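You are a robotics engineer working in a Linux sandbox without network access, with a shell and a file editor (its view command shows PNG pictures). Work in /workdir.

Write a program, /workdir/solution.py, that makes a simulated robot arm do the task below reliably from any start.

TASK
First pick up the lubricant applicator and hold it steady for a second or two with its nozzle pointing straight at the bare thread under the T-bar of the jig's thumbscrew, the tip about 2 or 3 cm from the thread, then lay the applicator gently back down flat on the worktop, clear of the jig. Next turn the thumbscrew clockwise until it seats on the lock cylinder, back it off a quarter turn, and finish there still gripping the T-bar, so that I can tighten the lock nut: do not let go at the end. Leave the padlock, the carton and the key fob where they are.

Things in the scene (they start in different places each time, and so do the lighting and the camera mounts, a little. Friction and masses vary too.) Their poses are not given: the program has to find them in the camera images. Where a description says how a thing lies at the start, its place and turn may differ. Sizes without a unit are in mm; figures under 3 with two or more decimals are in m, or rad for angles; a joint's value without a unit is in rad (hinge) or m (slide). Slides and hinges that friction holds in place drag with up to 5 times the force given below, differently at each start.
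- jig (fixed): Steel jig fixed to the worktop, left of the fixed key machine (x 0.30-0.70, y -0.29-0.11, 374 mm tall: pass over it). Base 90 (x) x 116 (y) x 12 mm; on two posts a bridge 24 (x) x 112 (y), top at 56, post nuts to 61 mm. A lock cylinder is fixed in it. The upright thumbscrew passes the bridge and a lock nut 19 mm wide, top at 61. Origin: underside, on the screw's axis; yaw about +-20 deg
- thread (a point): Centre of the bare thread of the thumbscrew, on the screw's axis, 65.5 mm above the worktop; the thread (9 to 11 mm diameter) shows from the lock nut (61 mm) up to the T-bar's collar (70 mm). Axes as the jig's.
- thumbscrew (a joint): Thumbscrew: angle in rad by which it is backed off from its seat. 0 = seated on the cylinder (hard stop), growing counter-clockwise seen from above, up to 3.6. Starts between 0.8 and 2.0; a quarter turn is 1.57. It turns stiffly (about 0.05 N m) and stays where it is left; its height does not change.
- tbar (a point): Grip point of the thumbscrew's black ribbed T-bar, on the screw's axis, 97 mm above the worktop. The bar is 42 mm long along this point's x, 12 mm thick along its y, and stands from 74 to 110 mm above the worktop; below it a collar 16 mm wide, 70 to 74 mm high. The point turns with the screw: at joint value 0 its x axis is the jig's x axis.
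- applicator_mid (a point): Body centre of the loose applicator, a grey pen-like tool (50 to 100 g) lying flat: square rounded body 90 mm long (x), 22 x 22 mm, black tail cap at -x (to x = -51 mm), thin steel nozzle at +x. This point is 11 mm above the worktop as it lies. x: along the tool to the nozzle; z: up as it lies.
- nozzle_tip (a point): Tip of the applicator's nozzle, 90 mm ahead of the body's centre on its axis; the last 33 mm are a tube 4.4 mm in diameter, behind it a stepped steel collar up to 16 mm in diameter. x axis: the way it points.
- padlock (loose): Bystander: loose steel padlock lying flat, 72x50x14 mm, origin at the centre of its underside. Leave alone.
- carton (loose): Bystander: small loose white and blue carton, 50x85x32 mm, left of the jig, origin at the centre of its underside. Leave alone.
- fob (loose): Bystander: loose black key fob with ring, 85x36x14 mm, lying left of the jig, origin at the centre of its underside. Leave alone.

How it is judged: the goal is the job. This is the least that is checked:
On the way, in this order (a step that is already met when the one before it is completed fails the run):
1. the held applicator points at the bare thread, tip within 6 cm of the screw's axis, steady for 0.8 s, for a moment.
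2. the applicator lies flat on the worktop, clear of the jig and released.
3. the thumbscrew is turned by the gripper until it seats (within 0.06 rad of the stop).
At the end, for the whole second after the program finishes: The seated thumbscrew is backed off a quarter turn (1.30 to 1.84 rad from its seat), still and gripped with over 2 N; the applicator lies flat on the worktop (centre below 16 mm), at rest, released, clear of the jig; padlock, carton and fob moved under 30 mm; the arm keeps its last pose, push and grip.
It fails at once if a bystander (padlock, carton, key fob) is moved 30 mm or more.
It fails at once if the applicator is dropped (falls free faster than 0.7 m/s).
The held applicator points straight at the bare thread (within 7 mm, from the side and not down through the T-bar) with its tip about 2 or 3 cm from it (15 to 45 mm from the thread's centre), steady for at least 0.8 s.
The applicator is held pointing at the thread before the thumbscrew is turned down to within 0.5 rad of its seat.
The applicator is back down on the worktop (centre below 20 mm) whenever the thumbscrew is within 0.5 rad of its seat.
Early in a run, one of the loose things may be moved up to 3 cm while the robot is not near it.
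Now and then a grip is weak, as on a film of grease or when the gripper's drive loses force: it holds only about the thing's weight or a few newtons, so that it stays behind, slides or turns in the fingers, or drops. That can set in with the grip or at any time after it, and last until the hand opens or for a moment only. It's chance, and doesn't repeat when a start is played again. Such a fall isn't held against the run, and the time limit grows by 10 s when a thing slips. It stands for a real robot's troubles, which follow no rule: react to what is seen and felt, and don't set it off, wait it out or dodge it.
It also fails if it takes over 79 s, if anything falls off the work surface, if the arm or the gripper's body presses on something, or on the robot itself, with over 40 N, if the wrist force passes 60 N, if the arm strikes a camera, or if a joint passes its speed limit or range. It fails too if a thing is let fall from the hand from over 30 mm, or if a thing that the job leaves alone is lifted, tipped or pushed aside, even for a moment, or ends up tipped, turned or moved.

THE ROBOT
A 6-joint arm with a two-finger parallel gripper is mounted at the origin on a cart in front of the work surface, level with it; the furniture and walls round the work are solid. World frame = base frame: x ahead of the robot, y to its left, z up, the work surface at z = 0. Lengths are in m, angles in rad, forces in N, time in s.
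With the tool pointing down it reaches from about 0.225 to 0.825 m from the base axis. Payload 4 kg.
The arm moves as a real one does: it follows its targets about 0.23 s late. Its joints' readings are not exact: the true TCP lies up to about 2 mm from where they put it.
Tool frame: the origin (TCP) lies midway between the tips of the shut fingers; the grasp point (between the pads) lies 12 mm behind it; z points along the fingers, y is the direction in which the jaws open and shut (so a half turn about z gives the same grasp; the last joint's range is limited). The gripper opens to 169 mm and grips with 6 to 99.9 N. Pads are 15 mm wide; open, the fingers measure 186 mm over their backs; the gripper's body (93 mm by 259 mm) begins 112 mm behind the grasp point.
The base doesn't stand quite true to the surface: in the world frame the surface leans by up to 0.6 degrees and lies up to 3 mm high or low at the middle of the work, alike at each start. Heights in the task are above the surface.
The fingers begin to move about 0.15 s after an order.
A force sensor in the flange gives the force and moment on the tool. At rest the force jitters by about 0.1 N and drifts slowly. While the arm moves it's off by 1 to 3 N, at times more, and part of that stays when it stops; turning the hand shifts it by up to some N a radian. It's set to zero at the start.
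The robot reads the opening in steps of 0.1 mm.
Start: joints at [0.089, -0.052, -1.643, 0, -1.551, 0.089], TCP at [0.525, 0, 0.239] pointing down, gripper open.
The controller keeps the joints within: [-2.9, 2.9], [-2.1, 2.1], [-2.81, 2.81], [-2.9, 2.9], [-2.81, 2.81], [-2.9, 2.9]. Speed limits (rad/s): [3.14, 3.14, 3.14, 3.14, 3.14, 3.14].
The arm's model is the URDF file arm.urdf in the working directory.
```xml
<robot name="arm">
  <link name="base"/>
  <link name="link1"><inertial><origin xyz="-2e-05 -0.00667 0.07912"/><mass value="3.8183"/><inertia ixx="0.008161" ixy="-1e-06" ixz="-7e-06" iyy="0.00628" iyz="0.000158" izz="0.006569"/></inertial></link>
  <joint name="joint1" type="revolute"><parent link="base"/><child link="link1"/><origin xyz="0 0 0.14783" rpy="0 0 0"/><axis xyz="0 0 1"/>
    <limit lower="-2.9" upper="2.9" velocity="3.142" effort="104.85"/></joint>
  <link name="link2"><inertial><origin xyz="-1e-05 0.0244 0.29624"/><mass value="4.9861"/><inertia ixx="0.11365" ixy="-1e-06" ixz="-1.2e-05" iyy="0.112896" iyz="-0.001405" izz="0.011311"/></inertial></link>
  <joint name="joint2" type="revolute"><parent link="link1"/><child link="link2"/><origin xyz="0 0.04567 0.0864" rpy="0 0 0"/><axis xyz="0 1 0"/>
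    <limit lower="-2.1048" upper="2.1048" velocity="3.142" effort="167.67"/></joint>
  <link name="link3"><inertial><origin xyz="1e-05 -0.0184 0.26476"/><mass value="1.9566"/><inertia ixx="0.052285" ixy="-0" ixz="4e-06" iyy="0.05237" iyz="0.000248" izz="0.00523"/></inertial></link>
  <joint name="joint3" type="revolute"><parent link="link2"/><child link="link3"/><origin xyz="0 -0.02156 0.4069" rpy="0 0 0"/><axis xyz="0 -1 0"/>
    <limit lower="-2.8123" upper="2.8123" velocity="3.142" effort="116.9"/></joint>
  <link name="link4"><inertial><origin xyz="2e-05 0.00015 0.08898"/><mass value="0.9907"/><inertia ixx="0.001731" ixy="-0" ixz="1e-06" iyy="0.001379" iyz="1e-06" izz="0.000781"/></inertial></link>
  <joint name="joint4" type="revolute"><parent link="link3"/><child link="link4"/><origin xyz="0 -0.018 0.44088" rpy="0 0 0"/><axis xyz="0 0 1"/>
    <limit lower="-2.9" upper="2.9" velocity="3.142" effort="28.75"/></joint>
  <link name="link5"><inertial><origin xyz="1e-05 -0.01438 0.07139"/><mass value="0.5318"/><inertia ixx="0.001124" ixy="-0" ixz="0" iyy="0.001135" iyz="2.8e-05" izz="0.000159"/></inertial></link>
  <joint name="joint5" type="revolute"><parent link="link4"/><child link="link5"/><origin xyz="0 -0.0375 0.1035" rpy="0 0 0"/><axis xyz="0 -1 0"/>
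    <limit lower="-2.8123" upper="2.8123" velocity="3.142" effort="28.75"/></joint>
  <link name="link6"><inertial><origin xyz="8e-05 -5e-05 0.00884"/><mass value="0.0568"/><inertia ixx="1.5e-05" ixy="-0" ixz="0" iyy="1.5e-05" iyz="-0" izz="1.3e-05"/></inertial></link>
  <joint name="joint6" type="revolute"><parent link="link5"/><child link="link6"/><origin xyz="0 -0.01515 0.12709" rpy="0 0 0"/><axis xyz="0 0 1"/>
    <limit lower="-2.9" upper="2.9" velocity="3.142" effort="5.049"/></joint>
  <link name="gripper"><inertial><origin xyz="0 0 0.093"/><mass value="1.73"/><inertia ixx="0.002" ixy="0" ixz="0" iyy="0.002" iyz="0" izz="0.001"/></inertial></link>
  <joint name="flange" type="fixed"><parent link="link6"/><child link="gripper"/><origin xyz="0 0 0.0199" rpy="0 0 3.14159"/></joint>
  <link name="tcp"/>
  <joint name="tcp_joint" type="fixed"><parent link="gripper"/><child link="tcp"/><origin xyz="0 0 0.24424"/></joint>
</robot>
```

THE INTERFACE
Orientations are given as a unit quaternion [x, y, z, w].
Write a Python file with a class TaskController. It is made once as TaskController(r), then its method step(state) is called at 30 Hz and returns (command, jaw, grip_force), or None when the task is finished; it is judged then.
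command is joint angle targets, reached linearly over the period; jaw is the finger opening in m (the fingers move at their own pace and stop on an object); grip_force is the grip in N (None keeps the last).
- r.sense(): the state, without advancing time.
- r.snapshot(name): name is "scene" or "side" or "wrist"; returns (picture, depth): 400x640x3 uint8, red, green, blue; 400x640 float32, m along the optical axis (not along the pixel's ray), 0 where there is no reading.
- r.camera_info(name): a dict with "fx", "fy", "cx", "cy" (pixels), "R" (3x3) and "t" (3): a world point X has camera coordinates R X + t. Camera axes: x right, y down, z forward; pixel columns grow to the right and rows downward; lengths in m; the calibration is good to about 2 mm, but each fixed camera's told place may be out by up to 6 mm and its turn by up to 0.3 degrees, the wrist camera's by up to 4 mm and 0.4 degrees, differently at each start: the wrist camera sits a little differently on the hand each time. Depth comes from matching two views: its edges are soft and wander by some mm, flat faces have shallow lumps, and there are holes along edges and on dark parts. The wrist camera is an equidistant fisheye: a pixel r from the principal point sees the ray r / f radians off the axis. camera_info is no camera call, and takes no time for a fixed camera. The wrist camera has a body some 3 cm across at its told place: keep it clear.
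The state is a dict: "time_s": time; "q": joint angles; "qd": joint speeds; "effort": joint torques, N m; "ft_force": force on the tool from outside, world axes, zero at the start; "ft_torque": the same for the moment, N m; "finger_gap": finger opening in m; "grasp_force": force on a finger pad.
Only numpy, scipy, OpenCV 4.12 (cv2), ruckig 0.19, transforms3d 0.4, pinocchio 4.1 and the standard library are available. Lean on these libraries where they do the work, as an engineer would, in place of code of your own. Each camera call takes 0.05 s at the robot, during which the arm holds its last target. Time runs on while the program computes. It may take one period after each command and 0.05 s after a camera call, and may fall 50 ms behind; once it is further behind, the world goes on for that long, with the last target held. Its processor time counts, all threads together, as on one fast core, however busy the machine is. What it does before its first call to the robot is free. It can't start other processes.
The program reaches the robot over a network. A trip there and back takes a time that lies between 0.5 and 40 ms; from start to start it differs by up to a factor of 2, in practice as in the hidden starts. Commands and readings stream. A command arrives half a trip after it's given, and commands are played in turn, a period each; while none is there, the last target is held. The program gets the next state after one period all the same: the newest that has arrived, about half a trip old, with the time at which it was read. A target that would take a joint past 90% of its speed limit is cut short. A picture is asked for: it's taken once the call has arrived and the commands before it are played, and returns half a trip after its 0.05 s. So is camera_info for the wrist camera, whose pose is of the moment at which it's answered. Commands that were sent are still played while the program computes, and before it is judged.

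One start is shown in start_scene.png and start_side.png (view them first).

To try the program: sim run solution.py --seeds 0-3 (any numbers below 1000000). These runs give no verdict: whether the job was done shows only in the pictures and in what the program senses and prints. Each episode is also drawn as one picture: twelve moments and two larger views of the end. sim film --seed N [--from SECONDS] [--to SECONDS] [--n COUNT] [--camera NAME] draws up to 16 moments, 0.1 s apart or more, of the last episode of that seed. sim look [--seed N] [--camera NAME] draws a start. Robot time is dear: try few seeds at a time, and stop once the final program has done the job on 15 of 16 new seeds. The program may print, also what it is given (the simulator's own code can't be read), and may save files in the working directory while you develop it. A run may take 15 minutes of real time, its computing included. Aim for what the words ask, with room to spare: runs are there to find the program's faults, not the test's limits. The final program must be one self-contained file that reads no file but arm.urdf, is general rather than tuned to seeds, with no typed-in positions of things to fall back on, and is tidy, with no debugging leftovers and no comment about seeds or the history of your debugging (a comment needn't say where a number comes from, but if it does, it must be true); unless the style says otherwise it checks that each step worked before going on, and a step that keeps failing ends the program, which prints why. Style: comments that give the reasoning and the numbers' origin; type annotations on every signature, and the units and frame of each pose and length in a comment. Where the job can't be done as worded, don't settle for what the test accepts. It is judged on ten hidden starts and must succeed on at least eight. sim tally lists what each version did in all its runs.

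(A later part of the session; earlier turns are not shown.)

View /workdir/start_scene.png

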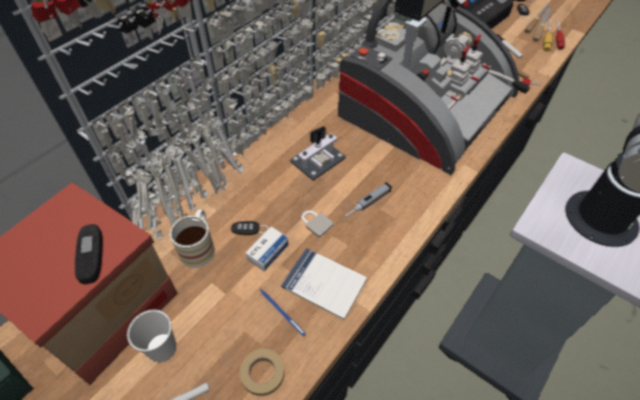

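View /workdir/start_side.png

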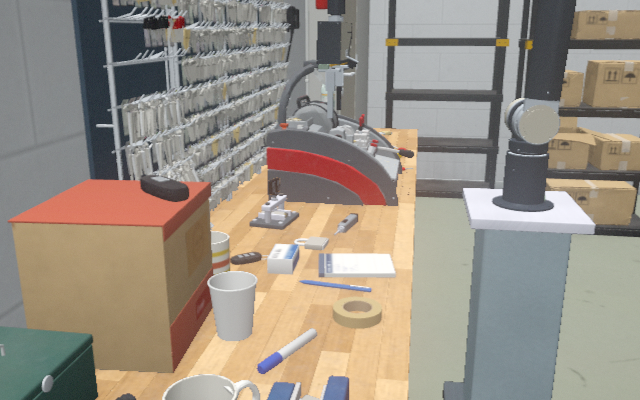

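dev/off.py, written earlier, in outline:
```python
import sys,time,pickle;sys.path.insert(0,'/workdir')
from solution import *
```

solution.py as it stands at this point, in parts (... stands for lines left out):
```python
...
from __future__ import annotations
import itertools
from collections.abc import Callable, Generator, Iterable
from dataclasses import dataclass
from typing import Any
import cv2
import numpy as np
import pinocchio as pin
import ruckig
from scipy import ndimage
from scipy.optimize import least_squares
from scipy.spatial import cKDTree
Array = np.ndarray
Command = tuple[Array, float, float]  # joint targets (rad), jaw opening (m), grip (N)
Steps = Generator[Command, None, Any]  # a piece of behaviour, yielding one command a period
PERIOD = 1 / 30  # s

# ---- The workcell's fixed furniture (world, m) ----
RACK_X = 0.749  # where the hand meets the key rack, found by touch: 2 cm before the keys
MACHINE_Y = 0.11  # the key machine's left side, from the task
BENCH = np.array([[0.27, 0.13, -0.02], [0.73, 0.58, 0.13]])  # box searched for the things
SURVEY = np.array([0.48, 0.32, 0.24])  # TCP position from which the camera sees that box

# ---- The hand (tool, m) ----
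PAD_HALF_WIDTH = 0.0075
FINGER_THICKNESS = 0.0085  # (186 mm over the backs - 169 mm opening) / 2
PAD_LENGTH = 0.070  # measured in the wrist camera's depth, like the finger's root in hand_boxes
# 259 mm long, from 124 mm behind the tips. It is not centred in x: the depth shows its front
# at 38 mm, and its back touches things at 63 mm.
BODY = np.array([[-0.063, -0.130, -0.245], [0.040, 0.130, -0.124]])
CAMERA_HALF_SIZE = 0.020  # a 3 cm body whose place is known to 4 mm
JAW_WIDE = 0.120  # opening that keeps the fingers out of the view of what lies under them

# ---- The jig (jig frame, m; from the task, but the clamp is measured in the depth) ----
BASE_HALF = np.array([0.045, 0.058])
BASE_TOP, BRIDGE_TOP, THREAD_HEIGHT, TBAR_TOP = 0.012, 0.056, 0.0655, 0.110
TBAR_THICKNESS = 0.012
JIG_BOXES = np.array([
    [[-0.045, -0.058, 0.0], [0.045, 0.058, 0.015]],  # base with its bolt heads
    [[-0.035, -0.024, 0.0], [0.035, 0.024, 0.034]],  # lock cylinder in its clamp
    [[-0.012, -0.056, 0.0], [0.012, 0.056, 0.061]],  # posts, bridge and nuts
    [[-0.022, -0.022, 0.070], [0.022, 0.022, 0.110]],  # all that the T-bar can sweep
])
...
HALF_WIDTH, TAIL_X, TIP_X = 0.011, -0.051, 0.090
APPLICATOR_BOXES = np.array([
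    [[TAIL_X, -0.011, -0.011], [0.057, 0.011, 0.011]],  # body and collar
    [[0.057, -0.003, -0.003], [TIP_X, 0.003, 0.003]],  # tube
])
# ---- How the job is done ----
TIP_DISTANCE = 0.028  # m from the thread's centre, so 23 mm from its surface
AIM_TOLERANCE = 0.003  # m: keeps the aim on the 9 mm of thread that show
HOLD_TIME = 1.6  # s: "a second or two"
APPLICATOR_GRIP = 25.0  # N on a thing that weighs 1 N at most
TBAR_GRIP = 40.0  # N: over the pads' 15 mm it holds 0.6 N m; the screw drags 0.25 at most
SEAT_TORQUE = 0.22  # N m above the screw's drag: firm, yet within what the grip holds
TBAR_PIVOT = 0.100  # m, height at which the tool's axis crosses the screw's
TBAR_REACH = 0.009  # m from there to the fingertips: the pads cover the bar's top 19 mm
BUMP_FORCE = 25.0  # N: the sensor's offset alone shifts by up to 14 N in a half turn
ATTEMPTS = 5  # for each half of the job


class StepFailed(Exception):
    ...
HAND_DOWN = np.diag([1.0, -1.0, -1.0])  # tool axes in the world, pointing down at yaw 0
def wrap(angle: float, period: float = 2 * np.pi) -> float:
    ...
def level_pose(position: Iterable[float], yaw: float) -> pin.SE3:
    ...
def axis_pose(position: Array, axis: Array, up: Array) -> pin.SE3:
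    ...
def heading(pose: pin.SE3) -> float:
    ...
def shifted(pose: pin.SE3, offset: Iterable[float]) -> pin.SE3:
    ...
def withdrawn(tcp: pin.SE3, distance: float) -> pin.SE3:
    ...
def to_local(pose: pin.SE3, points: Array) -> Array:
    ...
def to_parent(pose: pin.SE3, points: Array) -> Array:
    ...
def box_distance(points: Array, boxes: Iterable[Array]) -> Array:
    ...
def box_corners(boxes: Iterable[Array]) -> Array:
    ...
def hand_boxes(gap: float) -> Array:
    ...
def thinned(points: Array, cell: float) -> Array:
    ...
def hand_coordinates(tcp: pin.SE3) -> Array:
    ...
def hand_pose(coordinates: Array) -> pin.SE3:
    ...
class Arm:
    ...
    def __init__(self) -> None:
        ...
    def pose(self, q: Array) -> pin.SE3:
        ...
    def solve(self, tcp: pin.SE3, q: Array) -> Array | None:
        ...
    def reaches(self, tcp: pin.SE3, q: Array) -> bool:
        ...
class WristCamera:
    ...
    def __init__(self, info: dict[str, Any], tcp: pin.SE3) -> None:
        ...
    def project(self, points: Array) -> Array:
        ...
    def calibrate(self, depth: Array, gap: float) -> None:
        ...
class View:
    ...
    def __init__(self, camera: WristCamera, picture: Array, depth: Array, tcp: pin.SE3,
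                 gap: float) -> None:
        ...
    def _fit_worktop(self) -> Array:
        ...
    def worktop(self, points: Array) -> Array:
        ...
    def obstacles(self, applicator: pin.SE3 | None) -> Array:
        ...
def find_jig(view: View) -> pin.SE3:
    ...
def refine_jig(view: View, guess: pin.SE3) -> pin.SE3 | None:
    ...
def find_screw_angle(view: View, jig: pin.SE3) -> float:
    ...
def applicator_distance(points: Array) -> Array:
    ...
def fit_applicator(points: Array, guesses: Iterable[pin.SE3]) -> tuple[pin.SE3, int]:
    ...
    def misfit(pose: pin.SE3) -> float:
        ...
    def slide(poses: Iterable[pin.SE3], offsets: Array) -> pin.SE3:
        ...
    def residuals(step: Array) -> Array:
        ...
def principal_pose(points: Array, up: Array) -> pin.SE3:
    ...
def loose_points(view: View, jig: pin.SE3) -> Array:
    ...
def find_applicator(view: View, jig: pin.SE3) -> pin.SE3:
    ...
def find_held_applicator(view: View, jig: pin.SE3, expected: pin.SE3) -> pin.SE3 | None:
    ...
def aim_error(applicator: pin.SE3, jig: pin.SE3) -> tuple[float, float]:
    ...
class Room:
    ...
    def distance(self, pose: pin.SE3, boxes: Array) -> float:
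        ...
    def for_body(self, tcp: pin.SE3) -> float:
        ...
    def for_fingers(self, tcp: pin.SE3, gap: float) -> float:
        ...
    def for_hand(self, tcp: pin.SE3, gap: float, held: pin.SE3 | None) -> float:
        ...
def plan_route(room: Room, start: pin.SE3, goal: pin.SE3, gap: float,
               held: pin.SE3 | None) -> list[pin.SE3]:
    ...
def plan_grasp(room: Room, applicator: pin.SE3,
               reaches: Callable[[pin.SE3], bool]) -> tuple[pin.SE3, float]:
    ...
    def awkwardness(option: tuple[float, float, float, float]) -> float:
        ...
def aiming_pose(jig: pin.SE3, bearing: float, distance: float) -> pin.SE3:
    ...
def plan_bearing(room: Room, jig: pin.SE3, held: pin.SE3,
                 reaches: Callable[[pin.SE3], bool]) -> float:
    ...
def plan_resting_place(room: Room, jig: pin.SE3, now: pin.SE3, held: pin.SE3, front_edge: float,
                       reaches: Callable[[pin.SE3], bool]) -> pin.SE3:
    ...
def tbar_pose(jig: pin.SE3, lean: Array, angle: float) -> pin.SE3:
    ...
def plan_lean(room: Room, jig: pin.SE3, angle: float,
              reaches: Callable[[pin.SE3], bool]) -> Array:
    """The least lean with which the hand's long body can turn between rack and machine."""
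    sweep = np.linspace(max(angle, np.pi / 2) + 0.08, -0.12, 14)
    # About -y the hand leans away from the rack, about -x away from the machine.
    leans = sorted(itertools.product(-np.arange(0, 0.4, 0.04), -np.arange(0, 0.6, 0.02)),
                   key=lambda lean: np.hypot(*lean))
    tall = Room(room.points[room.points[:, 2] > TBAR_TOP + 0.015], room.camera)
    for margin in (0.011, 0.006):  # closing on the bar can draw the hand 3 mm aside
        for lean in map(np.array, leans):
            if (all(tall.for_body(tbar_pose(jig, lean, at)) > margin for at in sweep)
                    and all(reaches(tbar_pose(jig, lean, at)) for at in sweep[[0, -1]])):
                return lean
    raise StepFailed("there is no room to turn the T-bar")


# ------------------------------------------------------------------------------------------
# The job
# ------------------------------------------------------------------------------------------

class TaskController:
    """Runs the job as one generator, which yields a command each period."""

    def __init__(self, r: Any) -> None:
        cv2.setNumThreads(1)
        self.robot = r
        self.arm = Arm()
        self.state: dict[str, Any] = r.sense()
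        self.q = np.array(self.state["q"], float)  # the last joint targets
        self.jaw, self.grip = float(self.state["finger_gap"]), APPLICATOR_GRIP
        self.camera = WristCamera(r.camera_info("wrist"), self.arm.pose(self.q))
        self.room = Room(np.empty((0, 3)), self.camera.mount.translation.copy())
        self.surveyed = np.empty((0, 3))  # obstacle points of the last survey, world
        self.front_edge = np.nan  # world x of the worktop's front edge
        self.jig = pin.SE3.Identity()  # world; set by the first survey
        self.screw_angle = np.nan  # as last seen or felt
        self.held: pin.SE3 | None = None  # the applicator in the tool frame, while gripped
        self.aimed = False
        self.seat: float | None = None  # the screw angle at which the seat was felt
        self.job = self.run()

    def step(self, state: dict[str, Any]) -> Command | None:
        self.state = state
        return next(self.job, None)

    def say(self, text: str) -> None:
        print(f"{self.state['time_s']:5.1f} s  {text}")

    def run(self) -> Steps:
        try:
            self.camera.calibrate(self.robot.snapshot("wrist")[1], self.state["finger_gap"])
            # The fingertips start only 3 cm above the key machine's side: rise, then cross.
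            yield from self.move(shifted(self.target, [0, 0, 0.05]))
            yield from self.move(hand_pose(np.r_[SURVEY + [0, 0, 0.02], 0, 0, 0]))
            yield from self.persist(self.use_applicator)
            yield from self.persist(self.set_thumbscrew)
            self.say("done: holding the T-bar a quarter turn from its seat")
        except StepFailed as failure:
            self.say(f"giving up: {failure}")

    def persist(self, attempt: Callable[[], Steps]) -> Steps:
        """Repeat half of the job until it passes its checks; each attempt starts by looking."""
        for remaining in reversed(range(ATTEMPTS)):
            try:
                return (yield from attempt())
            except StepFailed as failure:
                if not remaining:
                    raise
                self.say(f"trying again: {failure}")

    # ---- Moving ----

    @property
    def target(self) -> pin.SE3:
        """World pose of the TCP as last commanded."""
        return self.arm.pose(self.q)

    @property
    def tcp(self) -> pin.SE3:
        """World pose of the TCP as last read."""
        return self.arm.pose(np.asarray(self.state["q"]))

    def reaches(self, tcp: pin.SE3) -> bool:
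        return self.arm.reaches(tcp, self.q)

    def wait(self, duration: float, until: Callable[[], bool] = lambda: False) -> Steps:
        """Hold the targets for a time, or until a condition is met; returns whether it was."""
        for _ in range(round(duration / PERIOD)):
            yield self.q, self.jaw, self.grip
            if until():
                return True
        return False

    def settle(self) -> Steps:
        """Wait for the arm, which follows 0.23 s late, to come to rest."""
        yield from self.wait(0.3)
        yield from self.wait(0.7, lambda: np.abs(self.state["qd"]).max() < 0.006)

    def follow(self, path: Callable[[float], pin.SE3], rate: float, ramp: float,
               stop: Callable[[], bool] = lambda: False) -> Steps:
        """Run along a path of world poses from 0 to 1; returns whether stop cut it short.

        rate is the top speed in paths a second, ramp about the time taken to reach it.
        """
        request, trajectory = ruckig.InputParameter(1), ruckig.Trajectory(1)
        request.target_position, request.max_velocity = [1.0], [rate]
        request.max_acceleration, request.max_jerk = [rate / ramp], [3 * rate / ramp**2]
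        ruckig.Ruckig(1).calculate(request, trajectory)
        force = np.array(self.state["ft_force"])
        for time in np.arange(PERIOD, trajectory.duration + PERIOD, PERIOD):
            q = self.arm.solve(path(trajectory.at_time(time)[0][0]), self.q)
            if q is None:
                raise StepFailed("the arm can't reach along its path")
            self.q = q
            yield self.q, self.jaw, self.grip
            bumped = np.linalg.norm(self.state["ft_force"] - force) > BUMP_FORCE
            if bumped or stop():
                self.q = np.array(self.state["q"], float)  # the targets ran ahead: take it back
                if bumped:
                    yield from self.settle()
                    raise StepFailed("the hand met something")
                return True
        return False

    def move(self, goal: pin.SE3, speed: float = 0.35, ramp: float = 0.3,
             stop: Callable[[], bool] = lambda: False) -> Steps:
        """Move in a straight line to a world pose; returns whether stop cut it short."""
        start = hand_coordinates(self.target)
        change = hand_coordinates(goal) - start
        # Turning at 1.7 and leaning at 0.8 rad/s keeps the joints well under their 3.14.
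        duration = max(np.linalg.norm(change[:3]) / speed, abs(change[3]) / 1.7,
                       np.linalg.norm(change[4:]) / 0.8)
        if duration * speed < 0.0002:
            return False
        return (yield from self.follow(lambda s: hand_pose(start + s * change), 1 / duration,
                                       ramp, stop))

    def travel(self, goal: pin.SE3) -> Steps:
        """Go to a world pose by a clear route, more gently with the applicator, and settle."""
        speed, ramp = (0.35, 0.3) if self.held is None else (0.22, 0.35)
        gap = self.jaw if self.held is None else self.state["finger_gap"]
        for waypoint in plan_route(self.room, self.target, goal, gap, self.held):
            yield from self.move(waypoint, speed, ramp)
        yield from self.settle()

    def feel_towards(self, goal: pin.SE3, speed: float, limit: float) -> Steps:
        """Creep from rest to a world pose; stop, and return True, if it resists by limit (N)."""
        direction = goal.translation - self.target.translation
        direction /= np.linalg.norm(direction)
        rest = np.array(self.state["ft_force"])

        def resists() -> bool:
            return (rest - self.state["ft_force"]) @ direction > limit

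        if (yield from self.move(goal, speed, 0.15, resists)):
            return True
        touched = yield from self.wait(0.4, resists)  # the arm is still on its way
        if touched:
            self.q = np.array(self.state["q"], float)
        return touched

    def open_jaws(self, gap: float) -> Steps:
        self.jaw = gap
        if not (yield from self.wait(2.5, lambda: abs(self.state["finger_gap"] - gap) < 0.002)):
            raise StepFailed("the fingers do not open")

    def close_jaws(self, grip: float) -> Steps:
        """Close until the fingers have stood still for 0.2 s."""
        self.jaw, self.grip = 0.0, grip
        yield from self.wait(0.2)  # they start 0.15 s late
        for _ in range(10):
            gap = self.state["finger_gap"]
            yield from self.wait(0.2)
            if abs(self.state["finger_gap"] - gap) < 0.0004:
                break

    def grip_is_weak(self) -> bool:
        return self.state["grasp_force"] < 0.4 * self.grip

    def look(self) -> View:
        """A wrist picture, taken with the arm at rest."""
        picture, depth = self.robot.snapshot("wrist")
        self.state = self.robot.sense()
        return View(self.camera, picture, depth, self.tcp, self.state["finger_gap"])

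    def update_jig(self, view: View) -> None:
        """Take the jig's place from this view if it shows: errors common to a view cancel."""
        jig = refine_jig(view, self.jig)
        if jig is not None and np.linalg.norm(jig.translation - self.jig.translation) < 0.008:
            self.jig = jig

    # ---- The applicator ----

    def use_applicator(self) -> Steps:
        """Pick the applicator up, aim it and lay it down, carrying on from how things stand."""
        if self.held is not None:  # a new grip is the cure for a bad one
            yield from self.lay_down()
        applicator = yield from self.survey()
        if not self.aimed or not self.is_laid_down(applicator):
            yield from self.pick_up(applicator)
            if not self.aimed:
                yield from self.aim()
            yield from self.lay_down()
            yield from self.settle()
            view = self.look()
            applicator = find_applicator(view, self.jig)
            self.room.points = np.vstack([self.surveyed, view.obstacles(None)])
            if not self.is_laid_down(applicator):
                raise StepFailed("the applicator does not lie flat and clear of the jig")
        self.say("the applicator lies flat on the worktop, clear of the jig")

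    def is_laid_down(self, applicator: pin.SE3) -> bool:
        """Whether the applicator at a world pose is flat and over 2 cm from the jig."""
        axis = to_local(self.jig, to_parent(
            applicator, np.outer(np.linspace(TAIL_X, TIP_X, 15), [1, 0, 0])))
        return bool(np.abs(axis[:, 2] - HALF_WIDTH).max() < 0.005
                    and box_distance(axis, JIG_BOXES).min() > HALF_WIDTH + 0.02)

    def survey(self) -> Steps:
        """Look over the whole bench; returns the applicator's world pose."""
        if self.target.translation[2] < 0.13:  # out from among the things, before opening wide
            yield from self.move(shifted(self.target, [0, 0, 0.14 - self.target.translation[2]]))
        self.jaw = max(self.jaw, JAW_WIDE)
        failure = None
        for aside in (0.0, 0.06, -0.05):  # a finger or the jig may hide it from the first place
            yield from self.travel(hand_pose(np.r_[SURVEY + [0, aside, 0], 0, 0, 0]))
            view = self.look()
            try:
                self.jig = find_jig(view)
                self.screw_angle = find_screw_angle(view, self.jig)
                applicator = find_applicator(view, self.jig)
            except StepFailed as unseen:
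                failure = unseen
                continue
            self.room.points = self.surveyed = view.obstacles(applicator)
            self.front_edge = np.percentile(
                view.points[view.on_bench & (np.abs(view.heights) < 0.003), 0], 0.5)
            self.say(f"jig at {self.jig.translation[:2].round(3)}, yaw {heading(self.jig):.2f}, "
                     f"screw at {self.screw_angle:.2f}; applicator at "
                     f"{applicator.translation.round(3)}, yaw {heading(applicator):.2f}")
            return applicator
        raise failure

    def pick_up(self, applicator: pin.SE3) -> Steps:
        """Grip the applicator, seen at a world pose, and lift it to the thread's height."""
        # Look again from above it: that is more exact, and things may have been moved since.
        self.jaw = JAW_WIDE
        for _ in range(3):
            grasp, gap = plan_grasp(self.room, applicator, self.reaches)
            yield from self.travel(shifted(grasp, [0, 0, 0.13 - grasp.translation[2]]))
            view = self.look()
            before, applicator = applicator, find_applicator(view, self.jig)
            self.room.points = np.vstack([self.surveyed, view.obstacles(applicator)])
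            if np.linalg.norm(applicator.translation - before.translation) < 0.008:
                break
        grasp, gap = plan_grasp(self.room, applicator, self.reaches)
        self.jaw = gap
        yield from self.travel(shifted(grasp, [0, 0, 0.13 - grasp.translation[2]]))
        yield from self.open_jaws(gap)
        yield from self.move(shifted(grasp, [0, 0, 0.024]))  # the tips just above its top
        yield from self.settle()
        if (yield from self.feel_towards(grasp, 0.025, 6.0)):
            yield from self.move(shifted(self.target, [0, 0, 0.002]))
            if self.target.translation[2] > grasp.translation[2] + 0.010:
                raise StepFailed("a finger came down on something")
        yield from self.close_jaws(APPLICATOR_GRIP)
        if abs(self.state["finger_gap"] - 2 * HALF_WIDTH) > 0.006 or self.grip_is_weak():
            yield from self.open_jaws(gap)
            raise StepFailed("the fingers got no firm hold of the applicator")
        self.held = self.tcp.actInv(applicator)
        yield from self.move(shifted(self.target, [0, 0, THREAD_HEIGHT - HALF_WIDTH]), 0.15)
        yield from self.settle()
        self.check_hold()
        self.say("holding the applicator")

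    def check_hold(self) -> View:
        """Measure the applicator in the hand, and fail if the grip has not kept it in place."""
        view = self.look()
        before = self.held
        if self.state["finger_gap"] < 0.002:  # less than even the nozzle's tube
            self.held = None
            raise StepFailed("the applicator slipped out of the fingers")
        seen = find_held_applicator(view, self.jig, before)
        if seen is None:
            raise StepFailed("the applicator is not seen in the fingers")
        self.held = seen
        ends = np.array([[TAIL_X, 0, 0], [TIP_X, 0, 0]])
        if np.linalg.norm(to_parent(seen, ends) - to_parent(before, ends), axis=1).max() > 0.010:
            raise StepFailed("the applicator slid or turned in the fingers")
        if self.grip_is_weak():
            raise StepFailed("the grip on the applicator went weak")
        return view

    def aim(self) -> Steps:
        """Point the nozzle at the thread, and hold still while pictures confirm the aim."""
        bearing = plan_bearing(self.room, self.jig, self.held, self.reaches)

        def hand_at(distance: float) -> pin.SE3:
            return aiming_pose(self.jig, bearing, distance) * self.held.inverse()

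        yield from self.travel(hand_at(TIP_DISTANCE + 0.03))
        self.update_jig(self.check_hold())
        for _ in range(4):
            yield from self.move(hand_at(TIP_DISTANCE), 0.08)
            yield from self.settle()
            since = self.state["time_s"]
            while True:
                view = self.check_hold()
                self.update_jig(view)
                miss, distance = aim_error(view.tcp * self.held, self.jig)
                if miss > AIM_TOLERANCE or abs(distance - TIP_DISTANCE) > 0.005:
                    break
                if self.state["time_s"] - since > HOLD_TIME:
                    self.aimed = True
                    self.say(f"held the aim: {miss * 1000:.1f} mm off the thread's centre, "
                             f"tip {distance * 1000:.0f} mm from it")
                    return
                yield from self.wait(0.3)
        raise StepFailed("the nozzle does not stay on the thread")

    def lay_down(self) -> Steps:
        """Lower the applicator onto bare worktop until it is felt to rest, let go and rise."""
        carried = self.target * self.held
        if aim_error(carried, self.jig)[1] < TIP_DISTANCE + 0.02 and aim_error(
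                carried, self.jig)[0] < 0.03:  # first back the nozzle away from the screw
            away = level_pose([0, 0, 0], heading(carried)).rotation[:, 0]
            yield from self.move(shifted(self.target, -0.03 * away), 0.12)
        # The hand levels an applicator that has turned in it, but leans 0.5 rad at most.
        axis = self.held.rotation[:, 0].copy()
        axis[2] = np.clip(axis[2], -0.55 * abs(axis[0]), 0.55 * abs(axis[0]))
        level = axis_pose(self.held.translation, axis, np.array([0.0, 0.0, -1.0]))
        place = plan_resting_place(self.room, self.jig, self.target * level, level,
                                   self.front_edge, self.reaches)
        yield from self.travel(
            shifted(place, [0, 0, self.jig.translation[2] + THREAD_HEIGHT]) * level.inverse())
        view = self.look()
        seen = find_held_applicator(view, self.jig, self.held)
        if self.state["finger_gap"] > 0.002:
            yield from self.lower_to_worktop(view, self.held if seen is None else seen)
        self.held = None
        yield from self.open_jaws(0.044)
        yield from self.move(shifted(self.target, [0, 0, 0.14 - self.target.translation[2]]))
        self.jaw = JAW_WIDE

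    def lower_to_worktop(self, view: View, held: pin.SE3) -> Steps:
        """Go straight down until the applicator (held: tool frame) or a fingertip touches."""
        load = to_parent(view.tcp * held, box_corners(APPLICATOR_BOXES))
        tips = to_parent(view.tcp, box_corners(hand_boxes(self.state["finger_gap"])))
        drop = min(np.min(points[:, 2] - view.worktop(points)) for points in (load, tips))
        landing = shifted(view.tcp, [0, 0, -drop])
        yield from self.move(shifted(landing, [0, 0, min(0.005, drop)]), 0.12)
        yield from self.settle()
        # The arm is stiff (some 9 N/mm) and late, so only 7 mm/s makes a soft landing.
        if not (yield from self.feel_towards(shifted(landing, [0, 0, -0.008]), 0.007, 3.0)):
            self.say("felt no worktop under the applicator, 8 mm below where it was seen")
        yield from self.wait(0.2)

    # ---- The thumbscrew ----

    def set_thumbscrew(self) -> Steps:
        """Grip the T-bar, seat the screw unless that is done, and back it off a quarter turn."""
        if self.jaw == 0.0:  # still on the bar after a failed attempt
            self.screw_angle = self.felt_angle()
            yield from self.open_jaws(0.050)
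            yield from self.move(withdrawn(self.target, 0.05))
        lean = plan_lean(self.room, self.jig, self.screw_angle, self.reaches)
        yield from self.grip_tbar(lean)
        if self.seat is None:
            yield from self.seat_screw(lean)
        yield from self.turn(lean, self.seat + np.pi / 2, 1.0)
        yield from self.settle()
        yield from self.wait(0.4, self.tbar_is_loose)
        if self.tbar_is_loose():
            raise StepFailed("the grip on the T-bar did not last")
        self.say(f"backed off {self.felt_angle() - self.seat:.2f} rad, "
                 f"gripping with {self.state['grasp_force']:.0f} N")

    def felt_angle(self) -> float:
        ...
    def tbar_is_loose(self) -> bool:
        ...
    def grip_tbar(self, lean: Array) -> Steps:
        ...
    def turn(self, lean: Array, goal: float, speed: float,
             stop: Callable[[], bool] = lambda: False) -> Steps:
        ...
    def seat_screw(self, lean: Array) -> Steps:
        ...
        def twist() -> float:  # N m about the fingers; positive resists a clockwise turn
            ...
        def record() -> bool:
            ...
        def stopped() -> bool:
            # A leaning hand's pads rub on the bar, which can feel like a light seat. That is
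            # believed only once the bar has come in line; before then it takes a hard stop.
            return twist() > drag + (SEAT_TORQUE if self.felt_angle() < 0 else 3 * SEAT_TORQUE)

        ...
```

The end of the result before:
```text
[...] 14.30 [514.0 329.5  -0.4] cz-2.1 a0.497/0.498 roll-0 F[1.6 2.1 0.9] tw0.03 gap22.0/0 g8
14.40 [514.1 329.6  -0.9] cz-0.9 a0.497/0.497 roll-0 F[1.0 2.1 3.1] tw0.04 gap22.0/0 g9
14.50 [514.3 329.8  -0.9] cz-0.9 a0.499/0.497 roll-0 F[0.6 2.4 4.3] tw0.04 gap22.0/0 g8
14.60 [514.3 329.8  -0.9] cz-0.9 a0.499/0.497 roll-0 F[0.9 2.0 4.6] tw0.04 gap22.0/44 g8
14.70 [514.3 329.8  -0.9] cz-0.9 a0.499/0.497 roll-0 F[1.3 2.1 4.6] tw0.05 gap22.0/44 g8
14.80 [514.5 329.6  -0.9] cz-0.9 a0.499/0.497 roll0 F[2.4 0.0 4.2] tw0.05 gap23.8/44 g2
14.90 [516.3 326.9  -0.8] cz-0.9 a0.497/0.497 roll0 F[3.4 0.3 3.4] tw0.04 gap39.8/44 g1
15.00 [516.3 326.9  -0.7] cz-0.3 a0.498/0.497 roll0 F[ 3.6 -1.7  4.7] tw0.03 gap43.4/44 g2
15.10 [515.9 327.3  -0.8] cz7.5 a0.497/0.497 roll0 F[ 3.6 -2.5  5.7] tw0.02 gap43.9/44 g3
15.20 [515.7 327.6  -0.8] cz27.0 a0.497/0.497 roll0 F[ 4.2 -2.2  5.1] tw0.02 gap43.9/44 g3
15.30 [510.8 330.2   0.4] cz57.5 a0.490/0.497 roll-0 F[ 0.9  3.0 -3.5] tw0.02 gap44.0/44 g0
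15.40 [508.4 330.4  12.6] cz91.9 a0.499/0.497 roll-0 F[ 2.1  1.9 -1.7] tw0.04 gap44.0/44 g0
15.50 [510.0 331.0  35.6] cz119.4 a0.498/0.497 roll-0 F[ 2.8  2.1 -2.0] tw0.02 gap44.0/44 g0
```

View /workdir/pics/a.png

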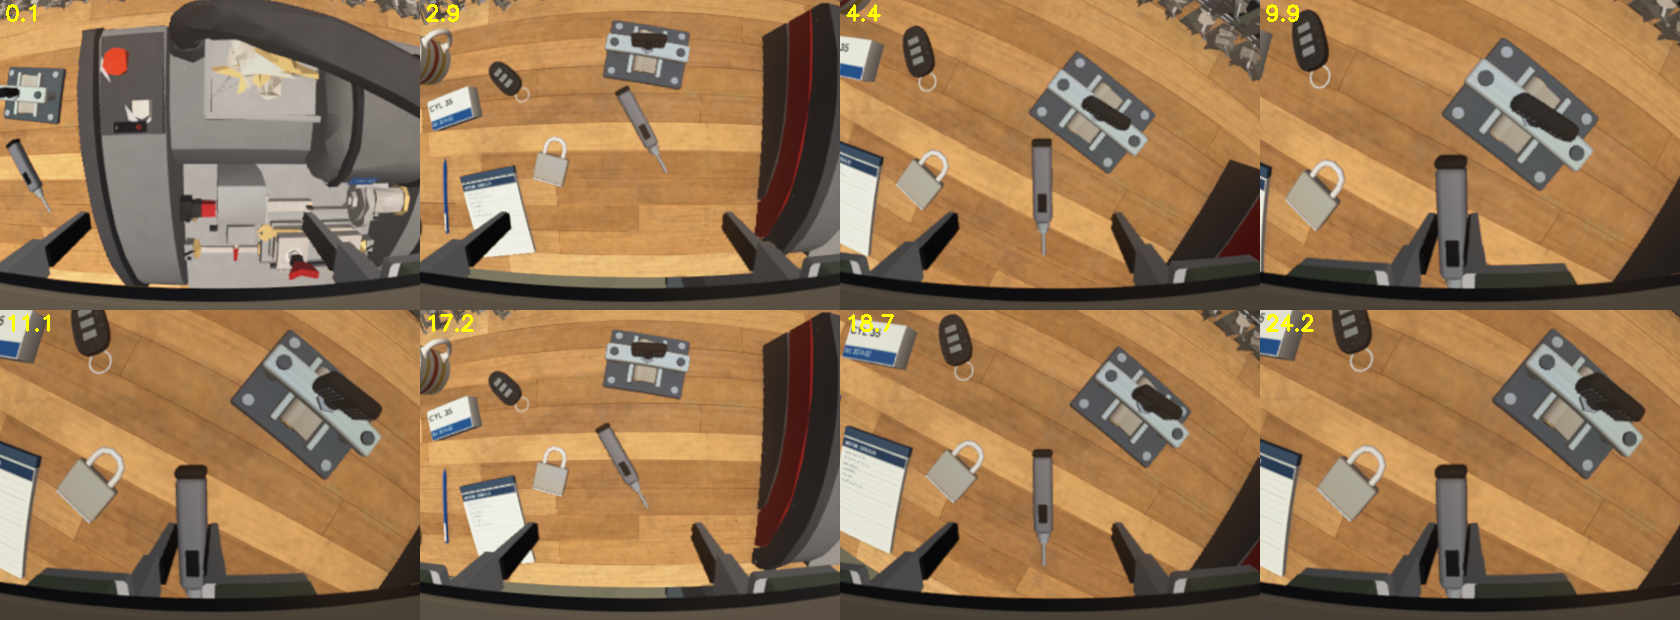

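```bash
cd /workdir; python3 - <<'E'
s=open('solution.py').read()
def rep(a,b):
    global s
    assert s.count(a)==1,(s.count(a),a)
    s=s.replace(a,b)
rep('''        return self.state["grasp_force"] < 0.4 * self.grip''','''        """Whether the pads press clearly less than ordered; a sound grip is within a tenth."""
        return self.state["grasp_force"] < 0.65 * self.grip''')
rep('''    def feel_towards(''','''    def rise(self, z: float) -> Steps:
        """Lift the TCP straight up to a world z, if it is lower.

        The joints break loose one after another, so a brisk start swerves by several mm:
        the first 2 cm, which may be between things, are taken slowly.
        """
        for limit, speed, ramp in ((0.02, 0.05, 0.15), (np.inf, 0.25, 0.25)):
            way = np.clip(z - self.target.translation[2], 0.0, limit)
            yield from self.move(shifted(self.target, [0, 0, way]), speed, ramp)

    def feel_towards(''')
rep('''        if self.target.translation[2] < 0.13:  # out from among the things, before opening wide
            yield from self.move(shifted(self.target, [0, 0, 0.14 - self.target.translation[2]]))
''','''        yield from self.rise(HOVER)  # out from among the things, before opening wide
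''')
rep('''SURVEY = np.array([0.48, 0.32, 0.24])  # TCP position from which the camera sees that box
''','''SURVEY = np.array([0.48, 0.32, 0.24])  # TCP position from which the camera sees that box
HOVER = 0.135  # TCP z at which the fingertips clear everything in that box
''')
s=s.replace("[0, 0, 0.13 - grasp.translation[2]]","[0, 0, HOVER - grasp.translation[2]]")
rep('''            self.room.points = np.vstack([self.surveyed, view.obstacles(None)])
''','''            self.note(view.obstacles(None))
''')
rep('''            self.room.points = np.vstack([self.surveyed, view.obstacles(applicator)])
''','''            self.note(view.obstacles(applicator))
''')
rep("self.room.points = self.surveyed = view.obstacles(applicator)","self.room.points = view.obstacles(applicator)")
rep('''        self.surveyed = np.empty((0, 3))  # obstacle points of the last survey, world
''','')
rep('''    def update_jig(''','''    def note(self, obstacles: Array) -> None:
        """Add world points to those seen since the last survey: things may have been moved."""
        self.room.points = thinned(np.vstack([obstacles, self.room.points]), 0.004)

    def update_jig(''')
rep('''        yield from self.settle()
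        if (yield from self.feel_towards(grasp, 0.025, 6.0)):''','''        yield from self.settle()
        view = self.look()
        points = to_local(applicator, view.points[loose_points(view, self.jig)])
        if np.sum(np.abs(applicator_distance(points)) < 0.003) < 0.7 * max(
                1000, np.sum(box_distance(points, APPLICATOR_BOXES) < 0.006)):
            raise StepFailed("the applicator is no longer between the fingers")
        if (yield from self.feel_towards(grasp, 0.025, 6.0)):''')
rep('''        yield from self.move(shifted(self.target, [0, 0, THREAD_HEIGHT - HALF_WIDTH]), 0.15)
''','''        yield from self.rise(self.target.translation[2] + THREAD_HEIGHT - HALF_WIDTH)
''')
old=s[s.index("        carried = self.target * self.held\n"):s.index("    def lower_to_worktop")]
rep(old,'''        carried = self.target * self.held
        miss, distance = aim_error(carried, self.jig)
        if miss < 0.03 and 0 < distance < TIP_DISTANCE + 0.02:  # first back away from the screw
            away = level_pose([0, 0, 0], heading(carried)).rotation[:, 0]
            yield from self.move(shifted(self.target, -0.03 * away), 0.12)
        # The hand levels an applicator that has turned in it, but leans 0.5 rad at most.
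        axis = self.held.rotation[:, 0].copy()
        axis[2] = np.clip(axis[2], -0.55 * abs(axis[0]), 0.55 * abs(axis[0]))
        level = axis_pose(self.held.translation, axis, np.array([0.0, 0.0, -1.0]))
        for _ in range(3):  # until a look from above the place confirms that it is bare
            place = plan_resting_place(self.room, self.jig, self.target * level, level,
                                       self.front_edge, self.reaches)
            place = shifted(place, [0, 0, self.jig.translation[2] + HALF_WIDTH])
            yield from self.travel(
                shifted(place, [0, 0, THREAD_HEIGHT - HALF_WIDTH]) * level.inverse())
            view = self.look()
            if self.state["finger_gap"] < EMPTY_GAP:
                self.held = None
                raise StepFailed("the applicator slipped out of the fingers")
            seen = find_held_applicator(view, self.jig, self.held)
            self.held = self.held if seen is None else seen
            below = view.obstacles(view.tcp * self.held)
            self.note(below[below[:, 2] < 0.04])  # the loose things are 32 mm tall at most
            if self.room.for_hand(place * level.inverse(), RELEASE_GAP, level) > 0.005:
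                break
        yield from self.lower_to_worktop(view, self.held)
        self.held = None
        yield from self.open_jaws(RELEASE_GAP)
        yield from self.rise(HOVER)
        self.jaw = JAW_WIDE

''')
rep('''        if self.state["finger_gap"] < 0.002:  # less than even the nozzle's tube''','''        if self.state["finger_gap"] < EMPTY_GAP:''')
rep('''JAW_WIDE = 0.120''','''EMPTY_GAP = 0.002  # an opening too small for even the nozzle's tube
RELEASE_GAP = 0.044  # 11 mm on each side of the applicator
JAW_WIDE = 0.120''')
old=s[s.index("        # The arm is stiff (some"):s.index("    # ---- The thumbscrew")]
rep(old,'''        # The arm is stiff (some 9 N/mm) and late, so only 7 mm/s makes a soft landing. A weak
        # grip may feel nothing, the applicator sliding up in it: hence the limit of 4 mm.
        yield from self.feel_towards(shifted(landing, [0, 0, -0.004]), 0.007, 3.0)
        yield from self.wait(0.2)

''')
rep("SEAT_TORQUE if self.felt_angle() < 0 else 3 * SEAT_TORQUE)","SEAT_TORQUE if in_line else 3 * SEAT_TORQUE)")
rep("            return twist() > drag + (","            in_line = self.felt_angle() < -TBAR_PLAY\n            return twist() > drag + (")
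rep("self.seat + np.pi / 2, 1.0)","self.seat + np.pi / 2 + 2 * TBAR_PLAY, 1.0)")
rep("{self.felt_angle() - self.seat:.2f} rad","{self.felt_angle() - self.seat - 2 * TBAR_PLAY:.2f} rad")
rep("TBAR_PIVOT = ","TBAR_PLAY = 0.018  # rad by which the pads run ahead of the bar, either way, as measured\nTBAR_PIVOT = ")
rep("the screw angle at which the seat was felt","the pads' angle at which the seat was felt")
open('solution.py','w').write(s)
E
cat > dev/mc.py <<'E'
from off import *
d=pickle.load(open('data/sv7.pkl','rb'));v=mk(d,'w1');ob=v.obstacles(None);mach=ob[(ob[:,1]<.13)|(ob[:,1]>.5)];q=d['w1'][3]['q'];re=lambda T:arm.reaches(T,q)
j0=find_jig(v);jp=to_local(j0,ob);jp=jp[box_distance(jp,JIG_BOXES)<.006]
rng=np.random.default_rng(int(sys.argv[1]));n=0
while n<70:
    j=level_pose([rng.uniform(.52,.675),rng.uniform(.22,.40),0],rng.uniform(-.65,.45));th=rng.uniform(.8,2)
    A=level_pose([rng.uniform(.35,.60),rng.uniform(.20,.39),.011],rng.uniform(-np.pi,np.pi))
    ax=to_parent(A,np.outer(np.linspace(-.051,.09,12),[1,0,0]))
    if box_distance(to_local(j,ax),JIG_BOXES).min()<.025 or ax[:,1].min()<.14:continue
    n+=1;room=Room(np.vstack([mach,to_parent(j,jp)]),v.camera.mount.translation);tag=f"jig {j.translation[:2]*1e3} {np.degrees(heading(j)):.0f} {th:.1f} app {A.translation[:2]*1e3} {np.degrees(heading(A)):.0f}"
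    worst=[];t0=time.process_time();qq=[q.copy()]
    def path(ps,gap,held):
        m=1
        for a,b in itertools.pairwise(ps):
            for c in np.linspace(hand_coordinates(a),hand_coordinates(b),12):
                T=hand_pose(c);m=min(m,room.for_hand(T,gap,held));qq[0]=arm.solve(T,qq[0])
                if qq[0] is None:raise StepFailed('IK')
        worst.append(m*1e3)
    def go(a,b,gap,held):path([a]+plan_route(room,a,b,gap,held),gap,held)
    try:
        S=hand_pose(np.r_[SURVEY,0,0,0]);g,gap=plan_grasp(room,A,re);h=shifted(g,[0,0,HOVER-g.translation[2]]);go(S,h,.12,None);path([h,g],gap,None)
        held=g.actInv(A);b=plan_bearing(room,j,held,re);far=aiming_pose(j,b,.058)*held.inverse();go(shifted(g,[0,0,.0545]),far,.022,held)
        path([far,aiming_pose(j,b,.028)*held.inverse()],.022,held)
        pl=plan_resting_place(room,j,far*held,held,.29,re);P=shifted(pl,[0,0,.0655])*held.inverse();go(far,P,.022,held)
        l=plan_lean(room,j,th,re);G=tbar_pose(j,l,th);H=shifted(P,[0,0,HOVER-P.translation[2]]);path([P,H],.044,None);go(H,withdrawn(G,.065),.12,None)
        worst.append(min(room.for_body(withdrawn(G,x)) for x in(0,.02,.04))*1e3)
        if min(worst)<7 or np.abs(hand_coordinates(g)[4:]).max()>.1:print(tag,np.array(worst),np.degrees(hand_coordinates(g)[4:]),np.degrees(l),round(time.process_time()-t0,1))
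    except StepFailed as e:print(tag,'FAIL',e,np.array(worst))
E
export OMP_NUM_THREADS=1; for i in 1 2 3; do PYTHONPATH=dev python3 dev/mc.py $i > /tmp/mc$i & done; wait; cat /tmp/mc?
```

```text
Traceback (most recent call last):
  File "/workdir/dev/mc.py", line 1, in <module>
    from off import *
  File "/workdir/dev/off.py", line 2, in <module>
    from solution import *
  File "/workdir/solution.py", line 20, in <module>
    import cv2
ModuleNotFoundError: No module named 'cv2'
Traceback (most recent call last):
  File "/workdir/dev/mc.py", line 1, in <module>
    from off import *
  File "/workdir/dev/off.py", line 2, in <module>
    from solution import *
  File "/workdir/solution.py", line 20, in <module>
    import cv2
ModuleNotFoundError: No module named 'cv2'
Traceback (most recent call last):
  File "/workdir/dev/mc.py", line 1, in <module>
    from off import *
  File "/workdir/dev/off.py", line 2, in <module>
    from solution import *
  File "/workdir/solution.py", line 20, in <module>
    import cv2
ModuleNotFoundError: No module named 'cv2'
```

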